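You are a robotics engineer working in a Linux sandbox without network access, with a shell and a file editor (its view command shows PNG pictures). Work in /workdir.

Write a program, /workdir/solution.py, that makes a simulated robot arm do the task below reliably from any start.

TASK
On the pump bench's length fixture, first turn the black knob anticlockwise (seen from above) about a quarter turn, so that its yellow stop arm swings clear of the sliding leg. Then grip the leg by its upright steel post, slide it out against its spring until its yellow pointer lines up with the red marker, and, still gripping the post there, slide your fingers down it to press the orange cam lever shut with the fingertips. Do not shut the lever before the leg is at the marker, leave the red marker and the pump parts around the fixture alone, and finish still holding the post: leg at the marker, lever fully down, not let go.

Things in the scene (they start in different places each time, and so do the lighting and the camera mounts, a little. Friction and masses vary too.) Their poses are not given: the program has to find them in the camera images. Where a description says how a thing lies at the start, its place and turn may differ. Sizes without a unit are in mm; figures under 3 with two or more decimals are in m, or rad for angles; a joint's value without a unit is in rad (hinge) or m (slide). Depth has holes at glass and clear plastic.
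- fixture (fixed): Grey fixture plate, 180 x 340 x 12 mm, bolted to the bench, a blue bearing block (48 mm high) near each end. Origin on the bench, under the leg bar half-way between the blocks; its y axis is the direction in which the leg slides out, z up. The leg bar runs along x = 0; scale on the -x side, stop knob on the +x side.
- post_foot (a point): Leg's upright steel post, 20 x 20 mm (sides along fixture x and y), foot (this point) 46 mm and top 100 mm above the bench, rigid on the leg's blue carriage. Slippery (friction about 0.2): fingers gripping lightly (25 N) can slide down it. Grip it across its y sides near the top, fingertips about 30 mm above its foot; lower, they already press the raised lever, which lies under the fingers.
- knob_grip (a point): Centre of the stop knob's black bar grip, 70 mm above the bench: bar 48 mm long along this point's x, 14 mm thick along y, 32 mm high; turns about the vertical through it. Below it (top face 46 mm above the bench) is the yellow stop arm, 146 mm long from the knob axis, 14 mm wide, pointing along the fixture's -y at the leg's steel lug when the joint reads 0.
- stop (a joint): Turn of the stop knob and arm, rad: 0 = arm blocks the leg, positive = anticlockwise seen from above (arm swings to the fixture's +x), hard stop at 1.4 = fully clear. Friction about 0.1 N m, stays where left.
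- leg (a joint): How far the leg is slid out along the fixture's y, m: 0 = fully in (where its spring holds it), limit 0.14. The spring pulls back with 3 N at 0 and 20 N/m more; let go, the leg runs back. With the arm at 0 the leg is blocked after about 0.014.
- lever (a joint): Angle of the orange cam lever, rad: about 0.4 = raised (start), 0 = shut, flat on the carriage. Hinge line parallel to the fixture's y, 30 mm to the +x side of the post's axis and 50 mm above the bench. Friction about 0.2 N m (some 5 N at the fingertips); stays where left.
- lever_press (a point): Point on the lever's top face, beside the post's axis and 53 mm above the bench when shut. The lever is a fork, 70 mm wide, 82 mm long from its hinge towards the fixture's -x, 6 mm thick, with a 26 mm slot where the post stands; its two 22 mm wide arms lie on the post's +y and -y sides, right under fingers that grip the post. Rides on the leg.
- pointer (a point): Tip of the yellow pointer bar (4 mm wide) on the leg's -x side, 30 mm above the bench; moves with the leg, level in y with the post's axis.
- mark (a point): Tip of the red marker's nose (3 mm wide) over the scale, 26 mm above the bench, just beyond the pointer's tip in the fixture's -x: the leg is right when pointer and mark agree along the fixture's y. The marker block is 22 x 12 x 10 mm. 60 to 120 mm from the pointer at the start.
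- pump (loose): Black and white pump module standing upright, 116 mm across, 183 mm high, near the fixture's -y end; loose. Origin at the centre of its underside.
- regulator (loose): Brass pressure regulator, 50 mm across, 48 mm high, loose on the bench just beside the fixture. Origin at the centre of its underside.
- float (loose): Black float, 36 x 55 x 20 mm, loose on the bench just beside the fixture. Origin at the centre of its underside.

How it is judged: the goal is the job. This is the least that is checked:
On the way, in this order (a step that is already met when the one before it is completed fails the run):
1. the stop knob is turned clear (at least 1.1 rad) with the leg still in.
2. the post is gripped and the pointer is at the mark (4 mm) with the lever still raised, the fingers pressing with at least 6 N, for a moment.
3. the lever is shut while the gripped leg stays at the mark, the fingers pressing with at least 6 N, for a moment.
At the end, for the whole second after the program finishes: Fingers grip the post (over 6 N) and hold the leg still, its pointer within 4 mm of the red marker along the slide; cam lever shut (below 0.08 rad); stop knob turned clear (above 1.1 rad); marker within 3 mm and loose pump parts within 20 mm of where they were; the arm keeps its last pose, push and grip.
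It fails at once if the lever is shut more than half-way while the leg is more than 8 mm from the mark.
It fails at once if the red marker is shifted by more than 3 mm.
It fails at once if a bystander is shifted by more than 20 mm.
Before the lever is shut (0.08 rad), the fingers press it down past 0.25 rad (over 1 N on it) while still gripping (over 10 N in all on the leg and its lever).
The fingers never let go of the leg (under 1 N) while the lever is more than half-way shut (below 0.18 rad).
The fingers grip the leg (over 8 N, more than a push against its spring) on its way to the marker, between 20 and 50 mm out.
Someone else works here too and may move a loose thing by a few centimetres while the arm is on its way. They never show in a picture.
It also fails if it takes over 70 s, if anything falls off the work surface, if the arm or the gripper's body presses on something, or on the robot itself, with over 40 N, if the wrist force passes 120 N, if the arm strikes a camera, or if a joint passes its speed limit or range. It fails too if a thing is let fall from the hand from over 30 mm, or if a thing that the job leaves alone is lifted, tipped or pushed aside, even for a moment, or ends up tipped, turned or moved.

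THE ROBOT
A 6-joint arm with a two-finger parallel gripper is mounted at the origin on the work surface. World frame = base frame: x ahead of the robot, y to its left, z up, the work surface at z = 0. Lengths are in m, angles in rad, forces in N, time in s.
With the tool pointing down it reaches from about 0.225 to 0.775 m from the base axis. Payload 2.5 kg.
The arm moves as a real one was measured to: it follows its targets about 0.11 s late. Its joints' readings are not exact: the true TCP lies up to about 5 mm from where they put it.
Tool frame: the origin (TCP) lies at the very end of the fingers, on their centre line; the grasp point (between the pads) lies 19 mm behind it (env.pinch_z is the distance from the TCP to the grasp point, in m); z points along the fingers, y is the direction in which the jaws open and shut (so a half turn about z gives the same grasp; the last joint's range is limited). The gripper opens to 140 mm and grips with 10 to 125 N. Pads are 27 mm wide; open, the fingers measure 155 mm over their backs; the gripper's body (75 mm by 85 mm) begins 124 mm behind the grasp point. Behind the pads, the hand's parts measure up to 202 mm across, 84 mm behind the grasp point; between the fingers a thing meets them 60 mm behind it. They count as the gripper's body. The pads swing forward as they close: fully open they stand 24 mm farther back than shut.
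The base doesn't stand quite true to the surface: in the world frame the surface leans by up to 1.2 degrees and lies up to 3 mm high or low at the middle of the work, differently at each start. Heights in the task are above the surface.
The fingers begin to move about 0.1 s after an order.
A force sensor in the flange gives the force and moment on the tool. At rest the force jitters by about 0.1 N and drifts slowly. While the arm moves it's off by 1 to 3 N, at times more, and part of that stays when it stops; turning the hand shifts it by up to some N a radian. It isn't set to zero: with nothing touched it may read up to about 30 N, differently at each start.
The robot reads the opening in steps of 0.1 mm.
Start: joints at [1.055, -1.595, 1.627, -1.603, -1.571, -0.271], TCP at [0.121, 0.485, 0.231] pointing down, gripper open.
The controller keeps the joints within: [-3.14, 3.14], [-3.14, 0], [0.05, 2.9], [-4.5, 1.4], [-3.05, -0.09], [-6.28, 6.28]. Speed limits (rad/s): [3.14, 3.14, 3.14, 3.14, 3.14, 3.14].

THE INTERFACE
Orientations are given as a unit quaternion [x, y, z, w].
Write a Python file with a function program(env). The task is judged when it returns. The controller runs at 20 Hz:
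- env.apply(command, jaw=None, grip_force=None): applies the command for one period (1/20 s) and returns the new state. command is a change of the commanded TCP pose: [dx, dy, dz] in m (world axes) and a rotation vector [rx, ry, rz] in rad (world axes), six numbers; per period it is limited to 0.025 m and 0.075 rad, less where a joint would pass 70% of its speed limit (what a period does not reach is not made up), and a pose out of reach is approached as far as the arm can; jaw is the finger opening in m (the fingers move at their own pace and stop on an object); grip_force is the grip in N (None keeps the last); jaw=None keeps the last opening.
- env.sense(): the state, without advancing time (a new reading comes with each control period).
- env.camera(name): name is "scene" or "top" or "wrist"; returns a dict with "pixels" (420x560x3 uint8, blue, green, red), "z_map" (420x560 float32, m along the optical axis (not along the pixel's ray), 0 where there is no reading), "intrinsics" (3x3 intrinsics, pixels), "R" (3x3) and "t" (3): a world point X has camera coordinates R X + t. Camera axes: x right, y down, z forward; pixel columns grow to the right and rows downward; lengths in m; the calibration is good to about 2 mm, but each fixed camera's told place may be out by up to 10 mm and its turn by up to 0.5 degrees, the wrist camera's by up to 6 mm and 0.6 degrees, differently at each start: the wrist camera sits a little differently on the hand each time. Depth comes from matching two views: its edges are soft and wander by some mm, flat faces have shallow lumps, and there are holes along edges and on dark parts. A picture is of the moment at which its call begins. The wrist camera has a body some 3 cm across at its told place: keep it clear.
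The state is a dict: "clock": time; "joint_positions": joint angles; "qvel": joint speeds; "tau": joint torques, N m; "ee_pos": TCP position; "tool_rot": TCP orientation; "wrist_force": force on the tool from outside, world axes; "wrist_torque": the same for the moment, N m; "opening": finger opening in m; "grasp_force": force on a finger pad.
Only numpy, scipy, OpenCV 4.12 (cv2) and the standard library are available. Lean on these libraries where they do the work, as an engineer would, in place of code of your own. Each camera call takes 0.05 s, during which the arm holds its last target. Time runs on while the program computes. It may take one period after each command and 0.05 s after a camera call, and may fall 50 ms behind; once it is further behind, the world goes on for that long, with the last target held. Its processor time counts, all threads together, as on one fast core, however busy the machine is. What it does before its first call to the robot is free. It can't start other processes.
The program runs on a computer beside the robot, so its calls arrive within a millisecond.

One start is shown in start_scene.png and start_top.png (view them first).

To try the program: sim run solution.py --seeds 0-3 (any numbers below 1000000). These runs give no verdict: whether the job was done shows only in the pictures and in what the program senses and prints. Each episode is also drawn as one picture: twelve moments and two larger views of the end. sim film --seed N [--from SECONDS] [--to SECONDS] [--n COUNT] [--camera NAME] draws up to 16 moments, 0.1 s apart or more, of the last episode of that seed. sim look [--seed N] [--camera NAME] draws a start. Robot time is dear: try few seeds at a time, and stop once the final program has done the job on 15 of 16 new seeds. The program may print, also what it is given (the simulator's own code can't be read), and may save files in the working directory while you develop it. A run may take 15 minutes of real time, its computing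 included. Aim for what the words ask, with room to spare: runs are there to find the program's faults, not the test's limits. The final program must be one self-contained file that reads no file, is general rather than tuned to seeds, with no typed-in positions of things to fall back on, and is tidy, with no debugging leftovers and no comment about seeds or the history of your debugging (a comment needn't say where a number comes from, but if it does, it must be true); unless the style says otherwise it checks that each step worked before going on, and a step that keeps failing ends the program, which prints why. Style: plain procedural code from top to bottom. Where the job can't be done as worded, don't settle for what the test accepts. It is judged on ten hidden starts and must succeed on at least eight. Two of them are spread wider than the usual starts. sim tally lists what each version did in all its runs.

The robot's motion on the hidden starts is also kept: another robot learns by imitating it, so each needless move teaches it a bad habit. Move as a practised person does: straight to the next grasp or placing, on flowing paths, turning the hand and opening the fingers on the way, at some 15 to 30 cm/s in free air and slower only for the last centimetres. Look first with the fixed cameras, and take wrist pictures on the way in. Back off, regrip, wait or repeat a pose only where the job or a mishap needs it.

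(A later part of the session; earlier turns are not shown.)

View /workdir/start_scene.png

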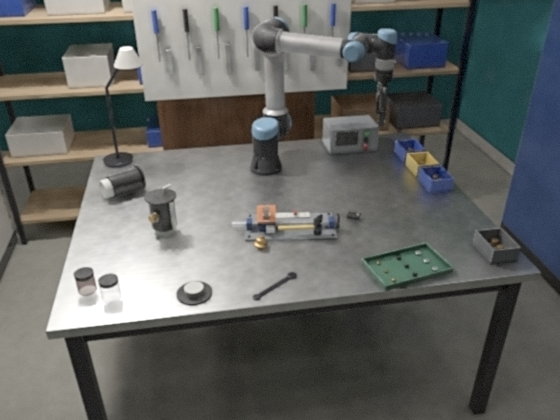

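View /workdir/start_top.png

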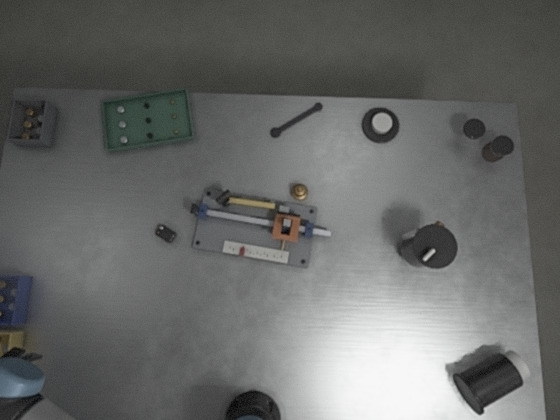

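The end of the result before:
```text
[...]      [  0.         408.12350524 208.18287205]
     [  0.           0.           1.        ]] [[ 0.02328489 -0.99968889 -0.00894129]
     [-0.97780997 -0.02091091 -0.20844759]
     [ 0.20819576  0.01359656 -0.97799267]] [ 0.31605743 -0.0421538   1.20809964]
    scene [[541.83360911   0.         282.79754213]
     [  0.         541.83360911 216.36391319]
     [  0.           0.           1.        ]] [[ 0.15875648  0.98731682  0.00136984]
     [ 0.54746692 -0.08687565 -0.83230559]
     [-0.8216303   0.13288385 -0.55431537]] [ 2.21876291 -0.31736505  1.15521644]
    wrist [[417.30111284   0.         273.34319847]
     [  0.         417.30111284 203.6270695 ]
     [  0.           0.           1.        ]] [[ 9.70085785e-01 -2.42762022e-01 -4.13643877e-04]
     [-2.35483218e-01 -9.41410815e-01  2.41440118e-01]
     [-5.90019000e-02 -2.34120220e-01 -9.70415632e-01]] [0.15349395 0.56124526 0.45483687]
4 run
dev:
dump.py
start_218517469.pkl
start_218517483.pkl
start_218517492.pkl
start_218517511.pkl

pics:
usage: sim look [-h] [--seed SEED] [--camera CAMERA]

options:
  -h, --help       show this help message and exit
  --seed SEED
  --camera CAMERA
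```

```bash
cd /workdir; for s in 4 5 6 7 8 9 10 11; do sim look --seed $s --camera top; done; ls pics; cat > dev/v.py <<'E'
import pickle,glob,cv2,numpy as np
rows=[]
for f in sorted(glob.glob('dev/start_*.pkl')):
    d=pickle.load(open(f,'rb'));c=d['top']
    K=c['intrinsics'];z=c['z_map'];v,u=np.mgrid[:420,:560]
    P=np.stack([(u-K[0,2])/K[0,0]*z,(v-K[1,2])/K[1,1]*z,z],-1)
    W=(P-c['t'])@c['R']
    h=cv2.applyColorMap(np.clip((W[...,2]+.02)/.13*255,0,255).astype('u1'),cv2.COLORMAP_JET);h[z==0]=0
    rows.append(np.hstack([cv2.resize(a[150:310,150:390],None,fx=3,fy=3,interpolation=cv2.INTER_CUBIC) for a in (c['pixels'],h)]))
cv2.imwrite('dev/a.png',np.vstack(rows))
E
python3 dev/v.py
```

View /workdir/dev/a.png

```text
picture: /workdir/pics/look_1.png
picture: /workdir/pics/look_2.png
picture: /workdir/pics/look_3.png
picture: /workdir/pics/look_4.png
picture: /workdir/pics/look_5.png
picture: /workdir/pics/look_6.png
picture: /workdir/pics/look_7.png
picture: /workdir/pics/look_8.png
look_1.png
look_2.png
look_3.png
look_4.png
look_5.png
look_6.png
look_7.png
look_8.png
```

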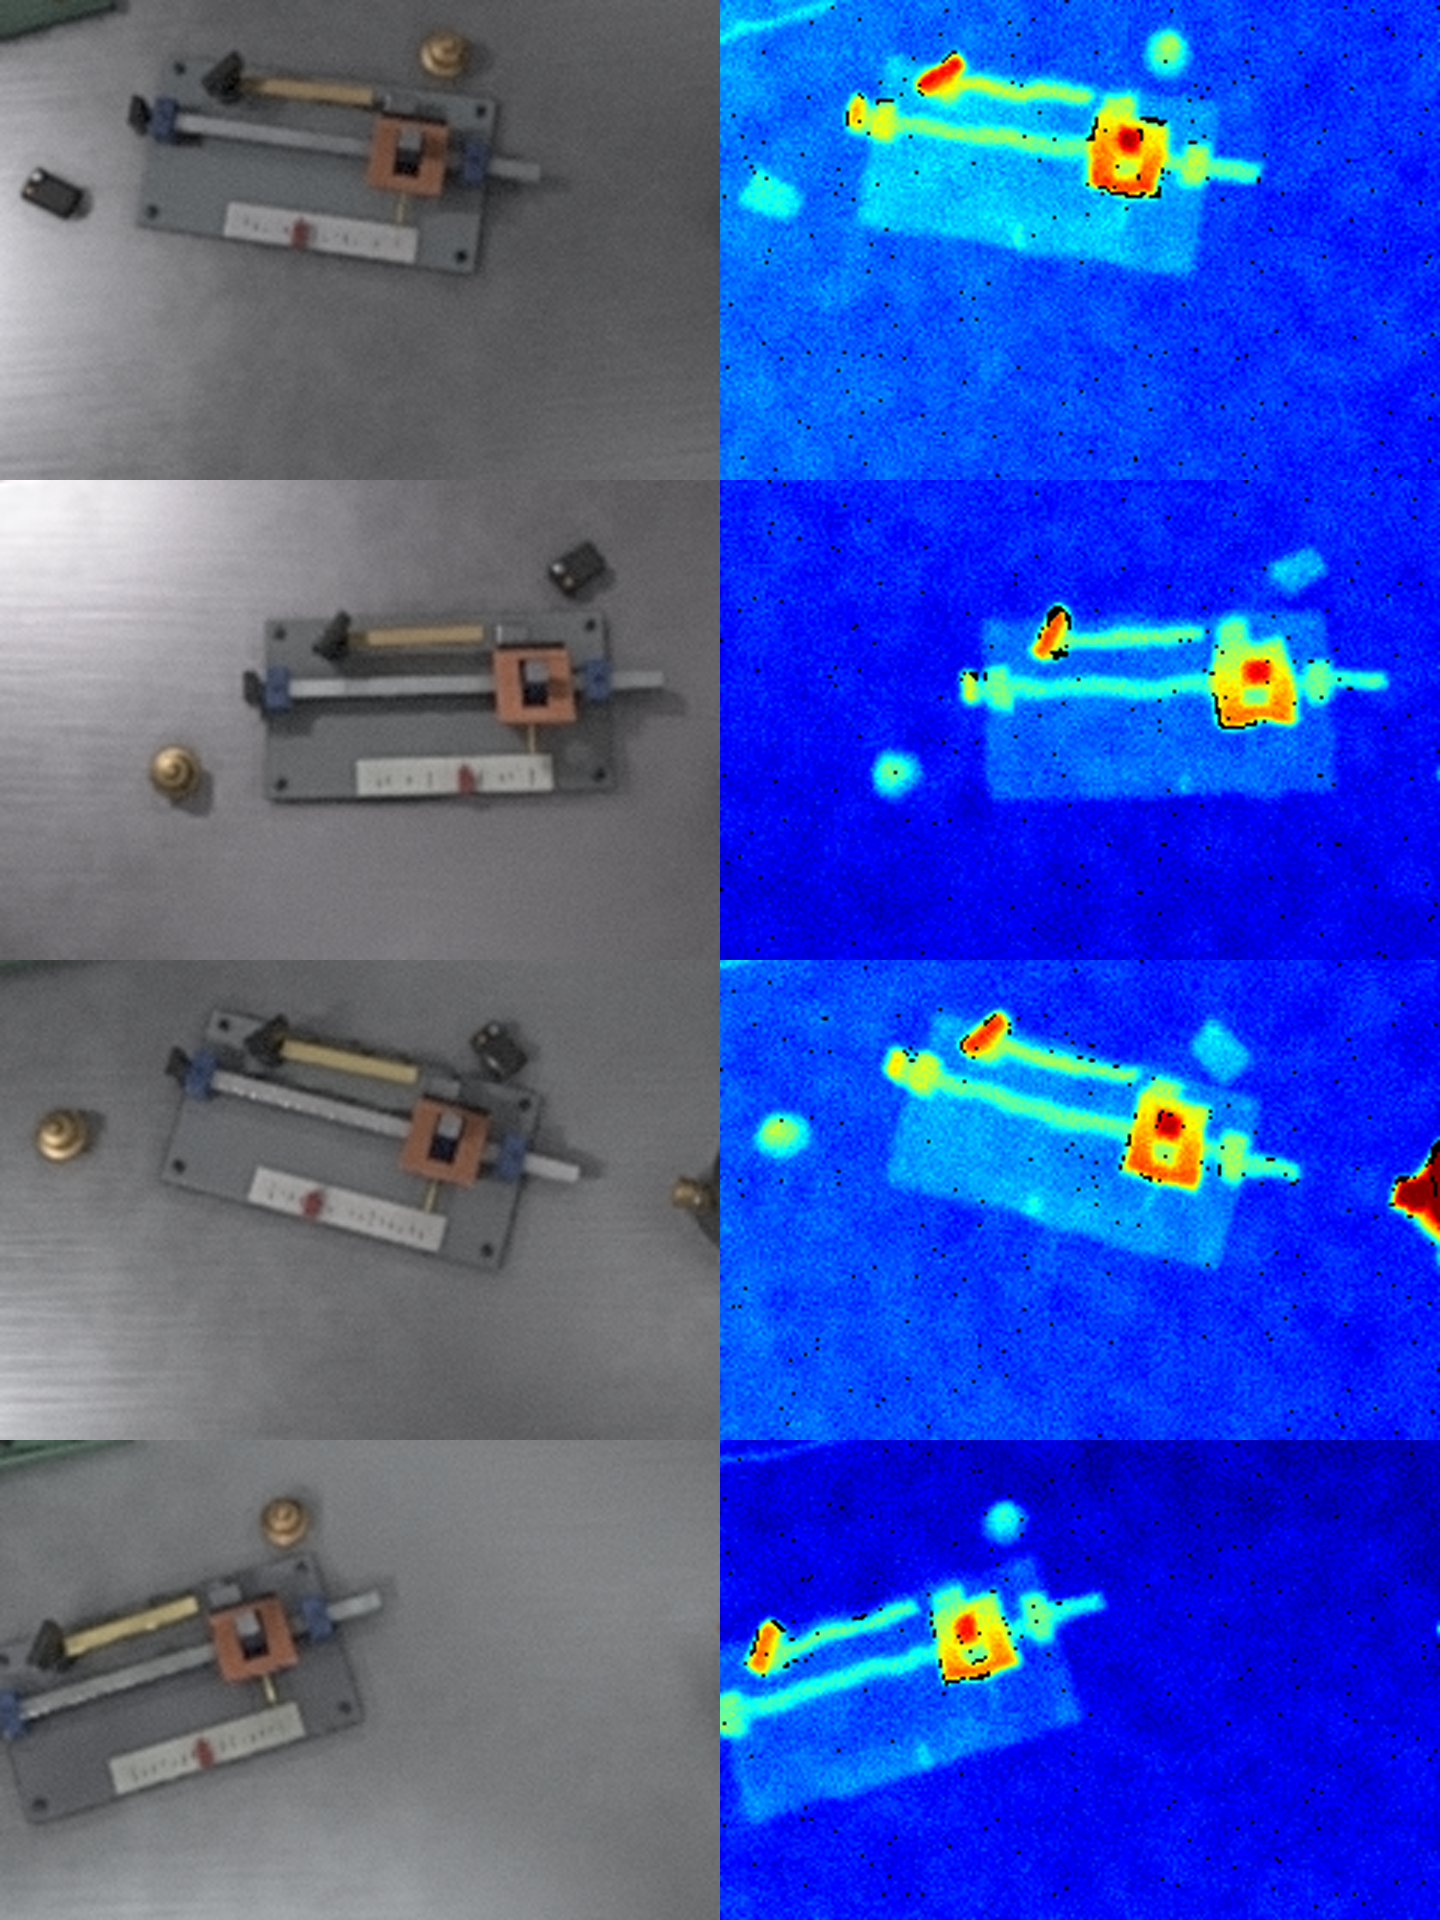

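```bash
cd /workdir; python3 -c "
import cv2,numpy as np
I=[cv2.imread('pics/look_%d.png'%i) for i in range(1,9)];print(I[0].shape)
I=[cv2.resize(i,(560,420))[80:360,80:520] for i in I]
I=[cv2.resize(i,None,fx=1.7,fy=1.7,interpolation=cv2.INTER_CUBIC) for i in I]
cv2.imwrite('dev/a.png',np.vstack([np.hstack(I[k:k+2]) for k in range(0,8,2)]))"
```

View /workdir/dev/a.png

```text
(420, 560, 3)
```

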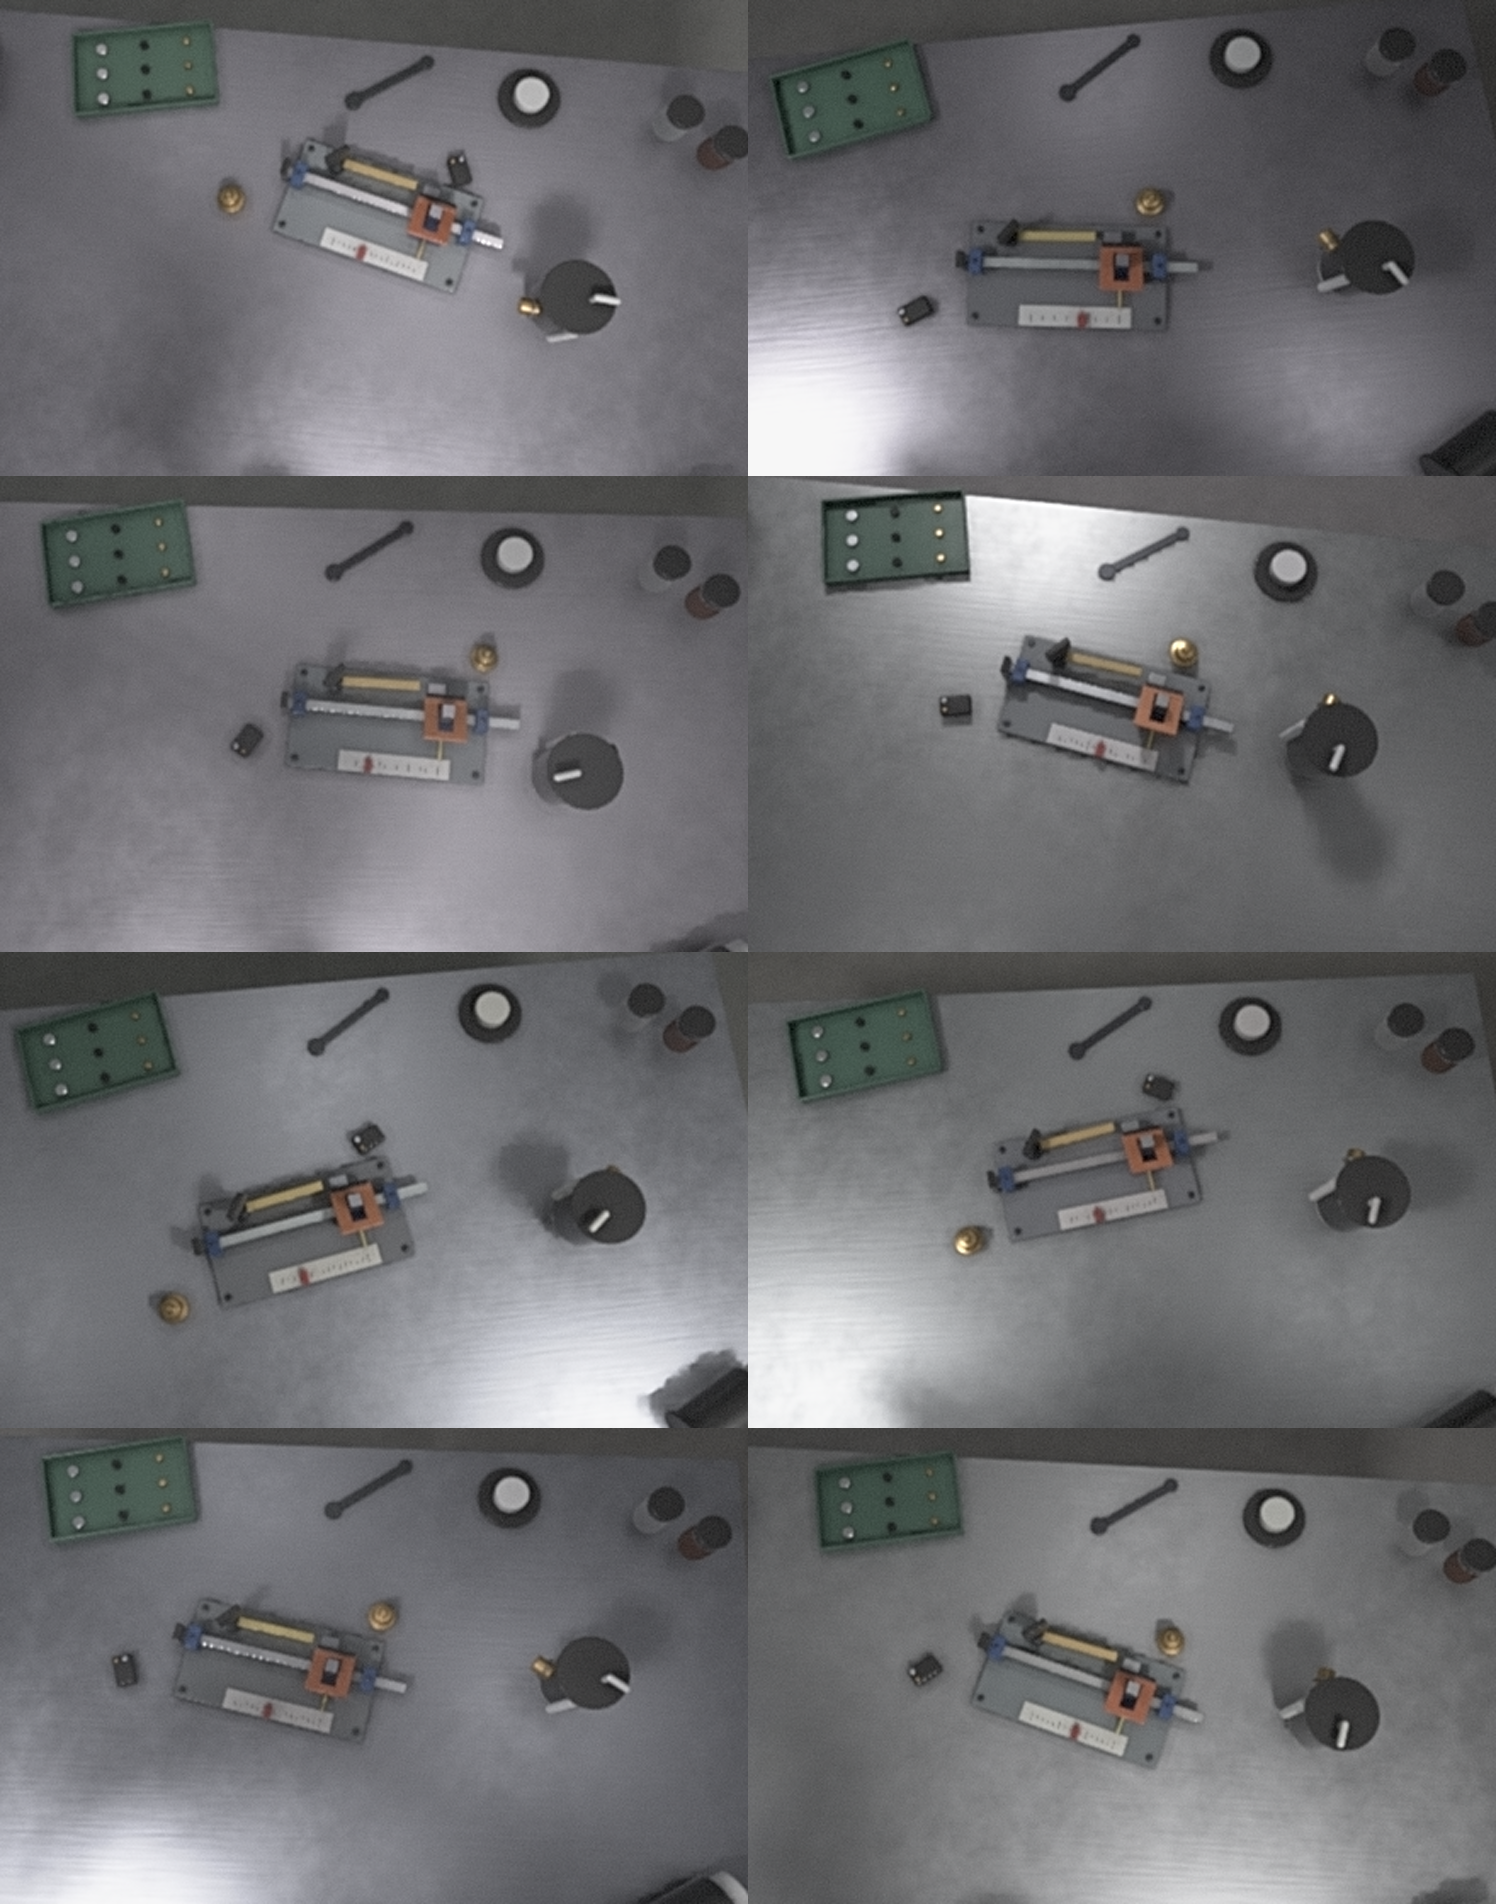

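```bash
cd /workdir; cat > dev/hsv.py <<'E'
import pickle,glob,cv2,numpy as np
rows=[]
for f in sorted(glob.glob('dev/start_*.pkl')):
    d=pickle.load(open(f,'rb'));c=d['top']
    K=c['intrinsics'];z=c['z_map'];v,u=np.mgrid[:420,:560]
    P=np.stack([(u-K[0,2])/K[0,0]*z,(v-K[1,2])/K[1,1]*z,z],-1)
    W=(P-c['t'])@c['R']
    m=(z>0)&(abs(W[...,0]-.5)<.3)&(abs(W[...,1])<.5)&(abs(W[...,2])<.04)
    p=W[m][::7];k=np.ones(len(p),bool)
    for tol in(.01,.005,.004,.004):
        A=np.c_[p[:,:2],np.ones(len(p))];co=np.linalg.lstsq(A[k],p[k,2],rcond=None)[0];k=abs(A@co-p[:,2])<tol
    h=W[...,2]-W[...,:2]@co[:2]-co[2];print(f,co,(A@co-p[:,2])[k].std())
    hsv=cv2.cvtColor(cv2.GaussianBlur(c['pixels'],(3,3),0),cv2.COLOR_BGR2HSV)
    for name,lo,hi in(('or',3,15),('ye',16,35),('bl',100,125),('red',170,182)):
        H=hsv[...,0].astype(int);H2=np.where(H<3,H+180,H)
        mm=(H2>=lo)&(H2<=hi)&(hsv[...,1]>75)&(z>0)&(abs(W[...,0]-.5)<.3)&(abs(W[...,1])<.4)
        n,l,st,_=cv2.connectedComponentsWithStats(mm.astype('u1'))
        for i in range(1,n):
            if st[i,4]>10:print(' ',name,st[i,4],W[l==i].mean(0).round(3),np.median(h[l==i]).round(3),np.median(hsv[l==i],0))
E
python3 dev/hsv.py
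python3 -c "
import pickle,glob,cv2,numpy as np
d=pickle.load(open(sorted(glob.glob('dev/start_*.pkl'))[0],'rb'))['wrist']
z=d['z_map'];h=cv2.applyColorMap(np.clip(z/.5*255,0,255).astype('u1'),2);h[z==0]=0
cv2.imwrite('dev/a.png',np.hstack([d['pixels'],h]))"
```

View /workdir/dev/a.png

```text
dev/start_218517469.pkl [0.00750782 0.0152112  0.0025457 ] 0.002009257633465757
  or 439 [ 0.601 -0.068  0.069] 0.065 [  9. 102. 103.]
  ye 124 [ 0.713 -0.117  0.036] 0.03 [ 17.  92. 104.]
  ye 87 [0.683 0.014 0.047] 0.04 [ 18.  79. 124.]
  bl 46 [0.667 0.165 0.055] 0.046 [112.   79.   73.5]
  bl 50 [ 0.594 -0.133  0.05 ] 0.046 [112.   83.5  69. ]
  bl 92 [0.239 0.31  0.601] 0.593 [104.  79.  59.]
  bl 11 [0.233 0.301 0.588] 0.579 [104.  76.  56.]
dev/start_218517483.pkl [ 0.0178682   0.00034254 -0.01235167] 0.001993726774246366
  or 545 [ 0.533 -0.165  0.061] 0.066 [  9. 101. 121.]
  ye 83 [ 0.585 -0.063  0.041] 0.042 [ 18.  78. 139.]
  ye 129 [0.446 0.177 0.03 ] 0.034 [ 18.  92. 100.]
  bl 56 [ 0.546 -0.228  0.042] 0.045 [111.  87.  87.]
  bl 51 [0.527 0.081 0.041] 0.045 [111.  81.  92.]
  red 12 [ 0.447 -0.103  0.017] 0.021 [ 1. 86. 98.]
dev/start_218517492.pkl [-0.00252912  0.0128285   0.00461735] 0.0019710609416246708
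  or 451 [ 0.572 -0.104  0.069] 0.068 [  9. 101. 113.]
  ye 11 [0.68  0.052 0.05 ] 0.047 [21. 89. 52.]
  ye 127 [ 0.667 -0.01   0.039] 0.039 [ 22.  78. 144.]
  ye 134 [0.6   0.266 0.04 ] 0.034 [ 18.  91. 114.]
  ye 18 [ 0.513 -0.315  0.108] 0.109 [ 18.   79.5 100.5]
  bl 79 [0.654 0.129 0.052] 0.048 [111.  90.  84.]
  bl 64 [ 0.563 -0.166  0.046] 0.046 [112.   85.5  86. ]
  bl 21 [0.24  0.312 0.61 ] 0.603 [103.  77.  66.]
  red 17 [0.525 0.026 0.029] 0.025 [  0.  85. 100.]
dev/start_218517511.pkl [-0.01867934  0.0068652   0.00340894] 0.0020127890370025834
  or 419 [0.554 0.1   0.06 ] 0.067 [  9. 105. 116.]
  ye 117 [0.686 0.073 0.023] 0.032 [ 16.  91. 119.]
  ye 29 [0.59  0.199 0.033] 0.04 [ 23.  77. 157.]
  ye 19 [ 0.545 -0.355  0.099] 0.111 [ 16.  82. 114.]
  ye 24 [0.57  0.265 0.037] 0.044 [ 23.   77.  162.5]
  bl 52 [0.579 0.04  0.042] 0.049 [111.  83.  92.]
  bl 82 [0.5  0.34 0.04] 0.044 [111.  86.  92.]
  bl 17 [0.22  0.313 0.605] 0.604 [103.  76.  87.]
  bl 16 [0.213 0.298 0.6  ] 0.599 [103.   76.5  84. ]
```

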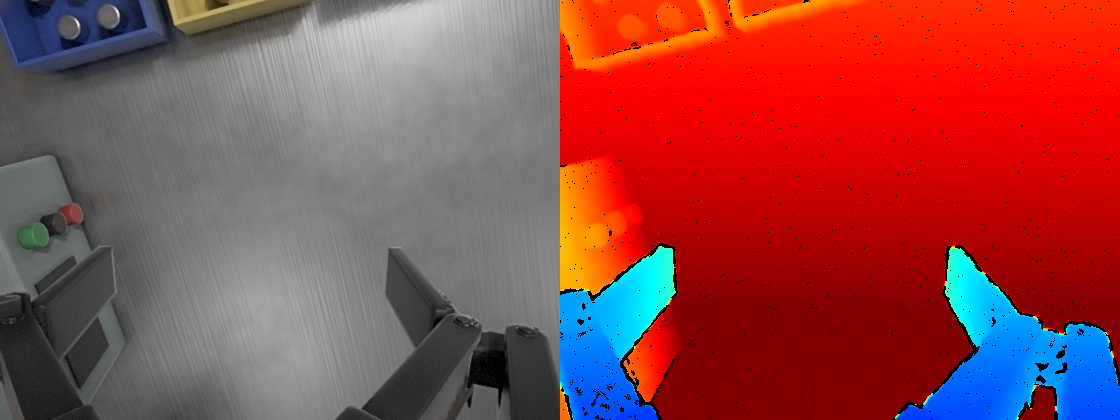

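```bash
cd /workdir; cat > dev/f.py <<'E'
import pickle,glob,cv2,numpy as np
from scipy.spatial.transform import Rotation as Ro
rows=[]
for f in sorted(glob.glob('dev/start_*.pkl')):
    d=pickle.load(open(f,'rb'));c=d['wrist'];s=d['s']
    K=c['intrinsics'];z=c['z_map'];v,u=np.mgrid[:420,:560]
    P=np.stack([(u-K[0,2])/K[0,0]*z,(v-K[1,2])/K[1,1]*z,z],-1)
    W=(P-c['t'])@c['R'];Rt=Ro.from_quat(s['tool_rot']).as_matrix()
    T=((W-s['ee_pos'])@Rt)[(z>0)&(z<.27)]*1000
    print((Rt.T@(-c['R'].T@c['t']-s['ee_pos'])).round(4),(c['R']@Rt).round(3))
    im=np.zeros((480,1400,3),'u1')
    T=T[T[:,2]>-110]
    for p in T:
        cv2.circle(im,(int(450+p[1]*4),int(460+p[2]*4)),0,(255,255,255))
        if p[2]>-70:cv2.circle(im,(int((1000 if p[1]<0 else 1250)+p[0]*4),int(460+p[2]*4)),0,(255,255,255))
    for x in(450-280,450+280,1000,1250):im[:,x]=(0,0,255)
    im[460-96]=(0,255,0)
    rows.append(im)
    for sg in(-1,1):
        q=T[(T[:,1]*sg>55)&(T[:,1]*sg<85)&(T[:,2]>-65)]
        qq=q[q[:,2]<-35]
        print(sg,len(q),'x',np.percentile(qq[:,0],[1,50,90,99]).round(1),'y',np.median(qq[abs(qq[:,0])<7,1]).round(1),'z',np.percentile(q[:,2],[98,99.5]).round(1))
cv2.imwrite('dev/a.png',np.vstack(rows))
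E
python3 dev/f.py
```

View /workdir/dev/a.png

```text
[ 0.0817  0.0129 -0.2236] [[-0.     1.     0.   ]
 [-0.97  -0.    -0.241]
 [-0.241 -0.001  0.97 ]]
-1 2535 x [-20.7   0.6  10.   10.7] y -69.5 z [-16.5   0.1]
1 1843 x [-20.5   1.    9.2   9.7] y 70.7 z [-2.6 13.7]
[ 0.0817  0.0129 -0.2237] [[-0.     1.     0.   ]
 [-0.97  -0.    -0.241]
 [-0.241 -0.001  0.97 ]]
-1 2317 x [-17.1   4.6  14.1  14.7] y -70.0 z [-20.5  -2.7]
1 1758 x [-21.4   5.8  14.3  14.9] y 69.6 z [-8.9  7.1]
[ 0.0817  0.0129 -0.2236] [[-0.     1.     0.   ]
 [-0.97  -0.    -0.241]
 [-0.241 -0.001  0.97 ]]
-1 2359 x [-22.8   0.4   9.8  10.7] y -69.1 z [-19.   -1.3]
1 1953 x [-23.7   1.9  10.9  11.5] y 71.5 z [-12.8   7.3]
[ 0.0817  0.0129 -0.2236] [[-0.     1.     0.   ]
 [-0.97  -0.    -0.241]
 [-0.241 -0.001  0.97 ]]
-1 2485 x [-19.    0.9  10.8  11.5] y -74.7 z [-20.3 -14.3]
1 1770 x [-17.7   3.3  11.8  12.4] y 65.6 z [-16.8   2.1]
```

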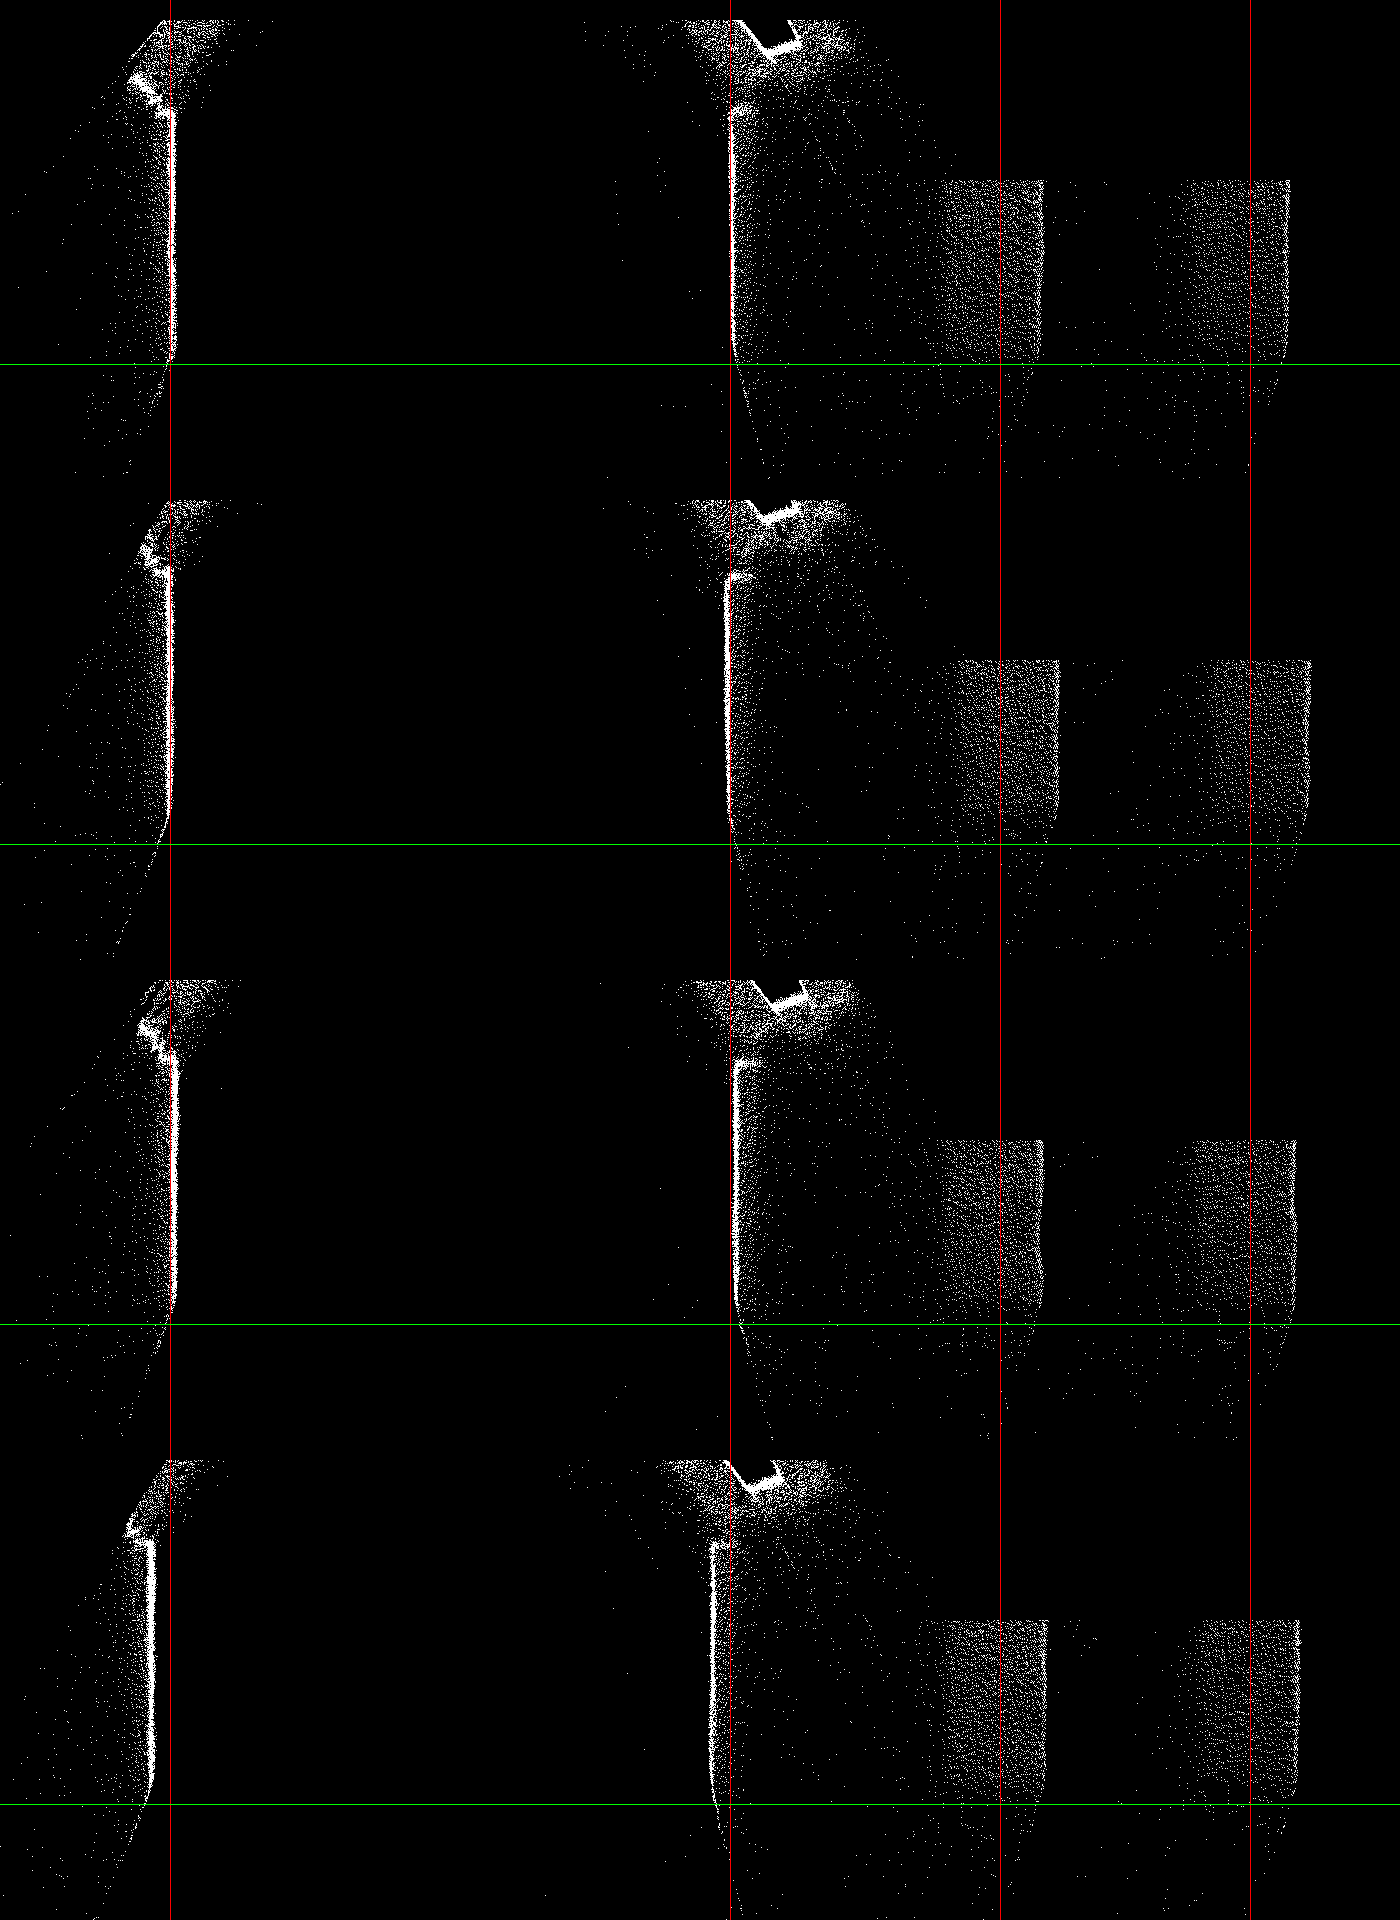

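```bash
cd /workdir; cat > dev/fly.py <<'E'
import pickle, numpy as np, time, cv2
from scipy.spatial.transform import Rotation as Ro
def program(env):
    c=env.camera('top');w0=env.camera('wrist');s=env.sense()
    L=[('top',c,s),('w0',w0,s)]
    K=c['intrinsics'];z=c['z_map'];v,u=np.mgrid[:420,:560]
    W=(np.stack([(u-K[0,2])/K[0,0]*z,(v-K[1,2])/K[1,1]*z,z],-1)-c['t'])@c['R']
    hsv=cv2.cvtColor(cv2.GaussianBlur(c['pixels'],(3,3),0),cv2.COLOR_BGR2HSV)
    def bl(lo,hi):
        m=(hsv[...,0]>=lo)&(hsv[...,0]<=hi)&(hsv[...,1]>65)&(z>0)&(abs(W[...,0]-.6)<.25)&(abs(W[...,1])<.42)&(W[...,2]<.1)
        n,l,st,_=cv2.connectedComponentsWithStats(m.astype('u1'))
        return [W[l==i].mean(0) for i in 1+np.argsort(-st[1:,4])[:2]]
    lev=bl(4,13)[0];a,b=sorted(bl(100,125),key=lambda p:np.linalg.norm(p-lev))
    ey=(b-a)/np.linalg.norm(b-a);ex=np.cross(ey,[0,0,1]);o=(a+b)/2;yaw=np.arctan2(ex[1],ex[0])
    knob=o+.05*ex+.1*ey;post=o-.095*ey
    x=Ro.from_quat(s['tool_rot']).as_matrix()[:,0]
    cur=np.r_[s['ee_pos'],np.arctan2(x[1],x[0])]
    log=[]
    def go(goal,n,shots,tag):
        nonlocal cur
        st=cur.copy()
        for i in range(1,n+1):
            t=i/n;p=st+(goal-st)*(10*t**3-15*t**4+6*t**5);d=p-cur;cur=p
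            s=env.apply([*d[:3],0,0,d[3]],jaw=.05);log.append((cur,s))
            if i in shots:L.append((tag+str(i),env.camera('wrist'),s))
    g=np.r_[knob[:2],o[2]+.1,yaw+np.pi-.7]
    go(g,64,(44,50,56),'k');go(g,6,(6,),'ks')
    g=np.r_[post[:2],o[2]+.1,yaw+np.pi]
    go(g,30,(15,22),'p');go(g,6,(6,),'ps')
    g=np.r_[(post+.08*ey)[:2],o[2]+.08,yaw+np.pi]
    go(g,16,(),'m');go(g,6,(6,),'ms')
    pickle.dump((L,log),open('/workdir/dev/fly_%.4f.pkl'%o[0],'wb'))
E
sim run dev/fly.py --seeds 0-2; cat > dev/v2.py <<'E'
import pickle,sys,cv2,numpy as np
L,log=pickle.load(open(sys.argv[1],'rb'))
ims=[]
for n,c,s in L[2:]:
    K=c['intrinsics'];z=c['z_map'];v,u=np.mgrid[:420,:560]
    W=(np.stack([(u-K[0,2])/K[0,0]*z,(v-K[1,2])/K[1,1]*z,z],-1)-c['t'])@c['R']
    h=cv2.applyColorMap(np.clip((W[...,2]+.01)/.13*255,0,255).astype('u1'),cv2.COLORMAP_JET);h[z==0]=0
    ims.append(np.hstack([cv2.putText(c['pixels'].copy(),n,(5,20),0,.7,(0,255,0)),h]))
if len(ims)%2:ims.append(ims[0]*0)
cv2.imwrite('dev/a.png',np.vstack([np.hstack(ims[k:k+2]) for k in range(0,len(ims),2)]))
E
python3 dev/v2.py $(ls dev/fly_*.pkl|head -1)
```

View /workdir/dev/a.png

```text
seed 0: ran (8.2 s)
  peaks (forces smoothed over 0.04 s; joint_speed as a share of its limit): {'wrist_N': 3.08, 'joint_speed': 0.4}
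seed 1: ran (8.2 s)
  peaks (forces smoothed over 0.04 s; joint_speed as a share of its limit): {'wrist_N': 2.24, 'joint_speed': 0.4}
seed 2: ran (8.2 s)
  peaks (forces smoothed over 0.04 s; joint_speed as a share of its limit): {'wrist_N': 3.06, 'joint_speed': 0.39}
seed 0 drawn, picture: /workdir/pics/film_7_0.png
seed 1 drawn, picture: /workdir/pics/film_7_1.png
seed 2 drawn, picture: /workdir/pics/film_7_2.png
3 run
```

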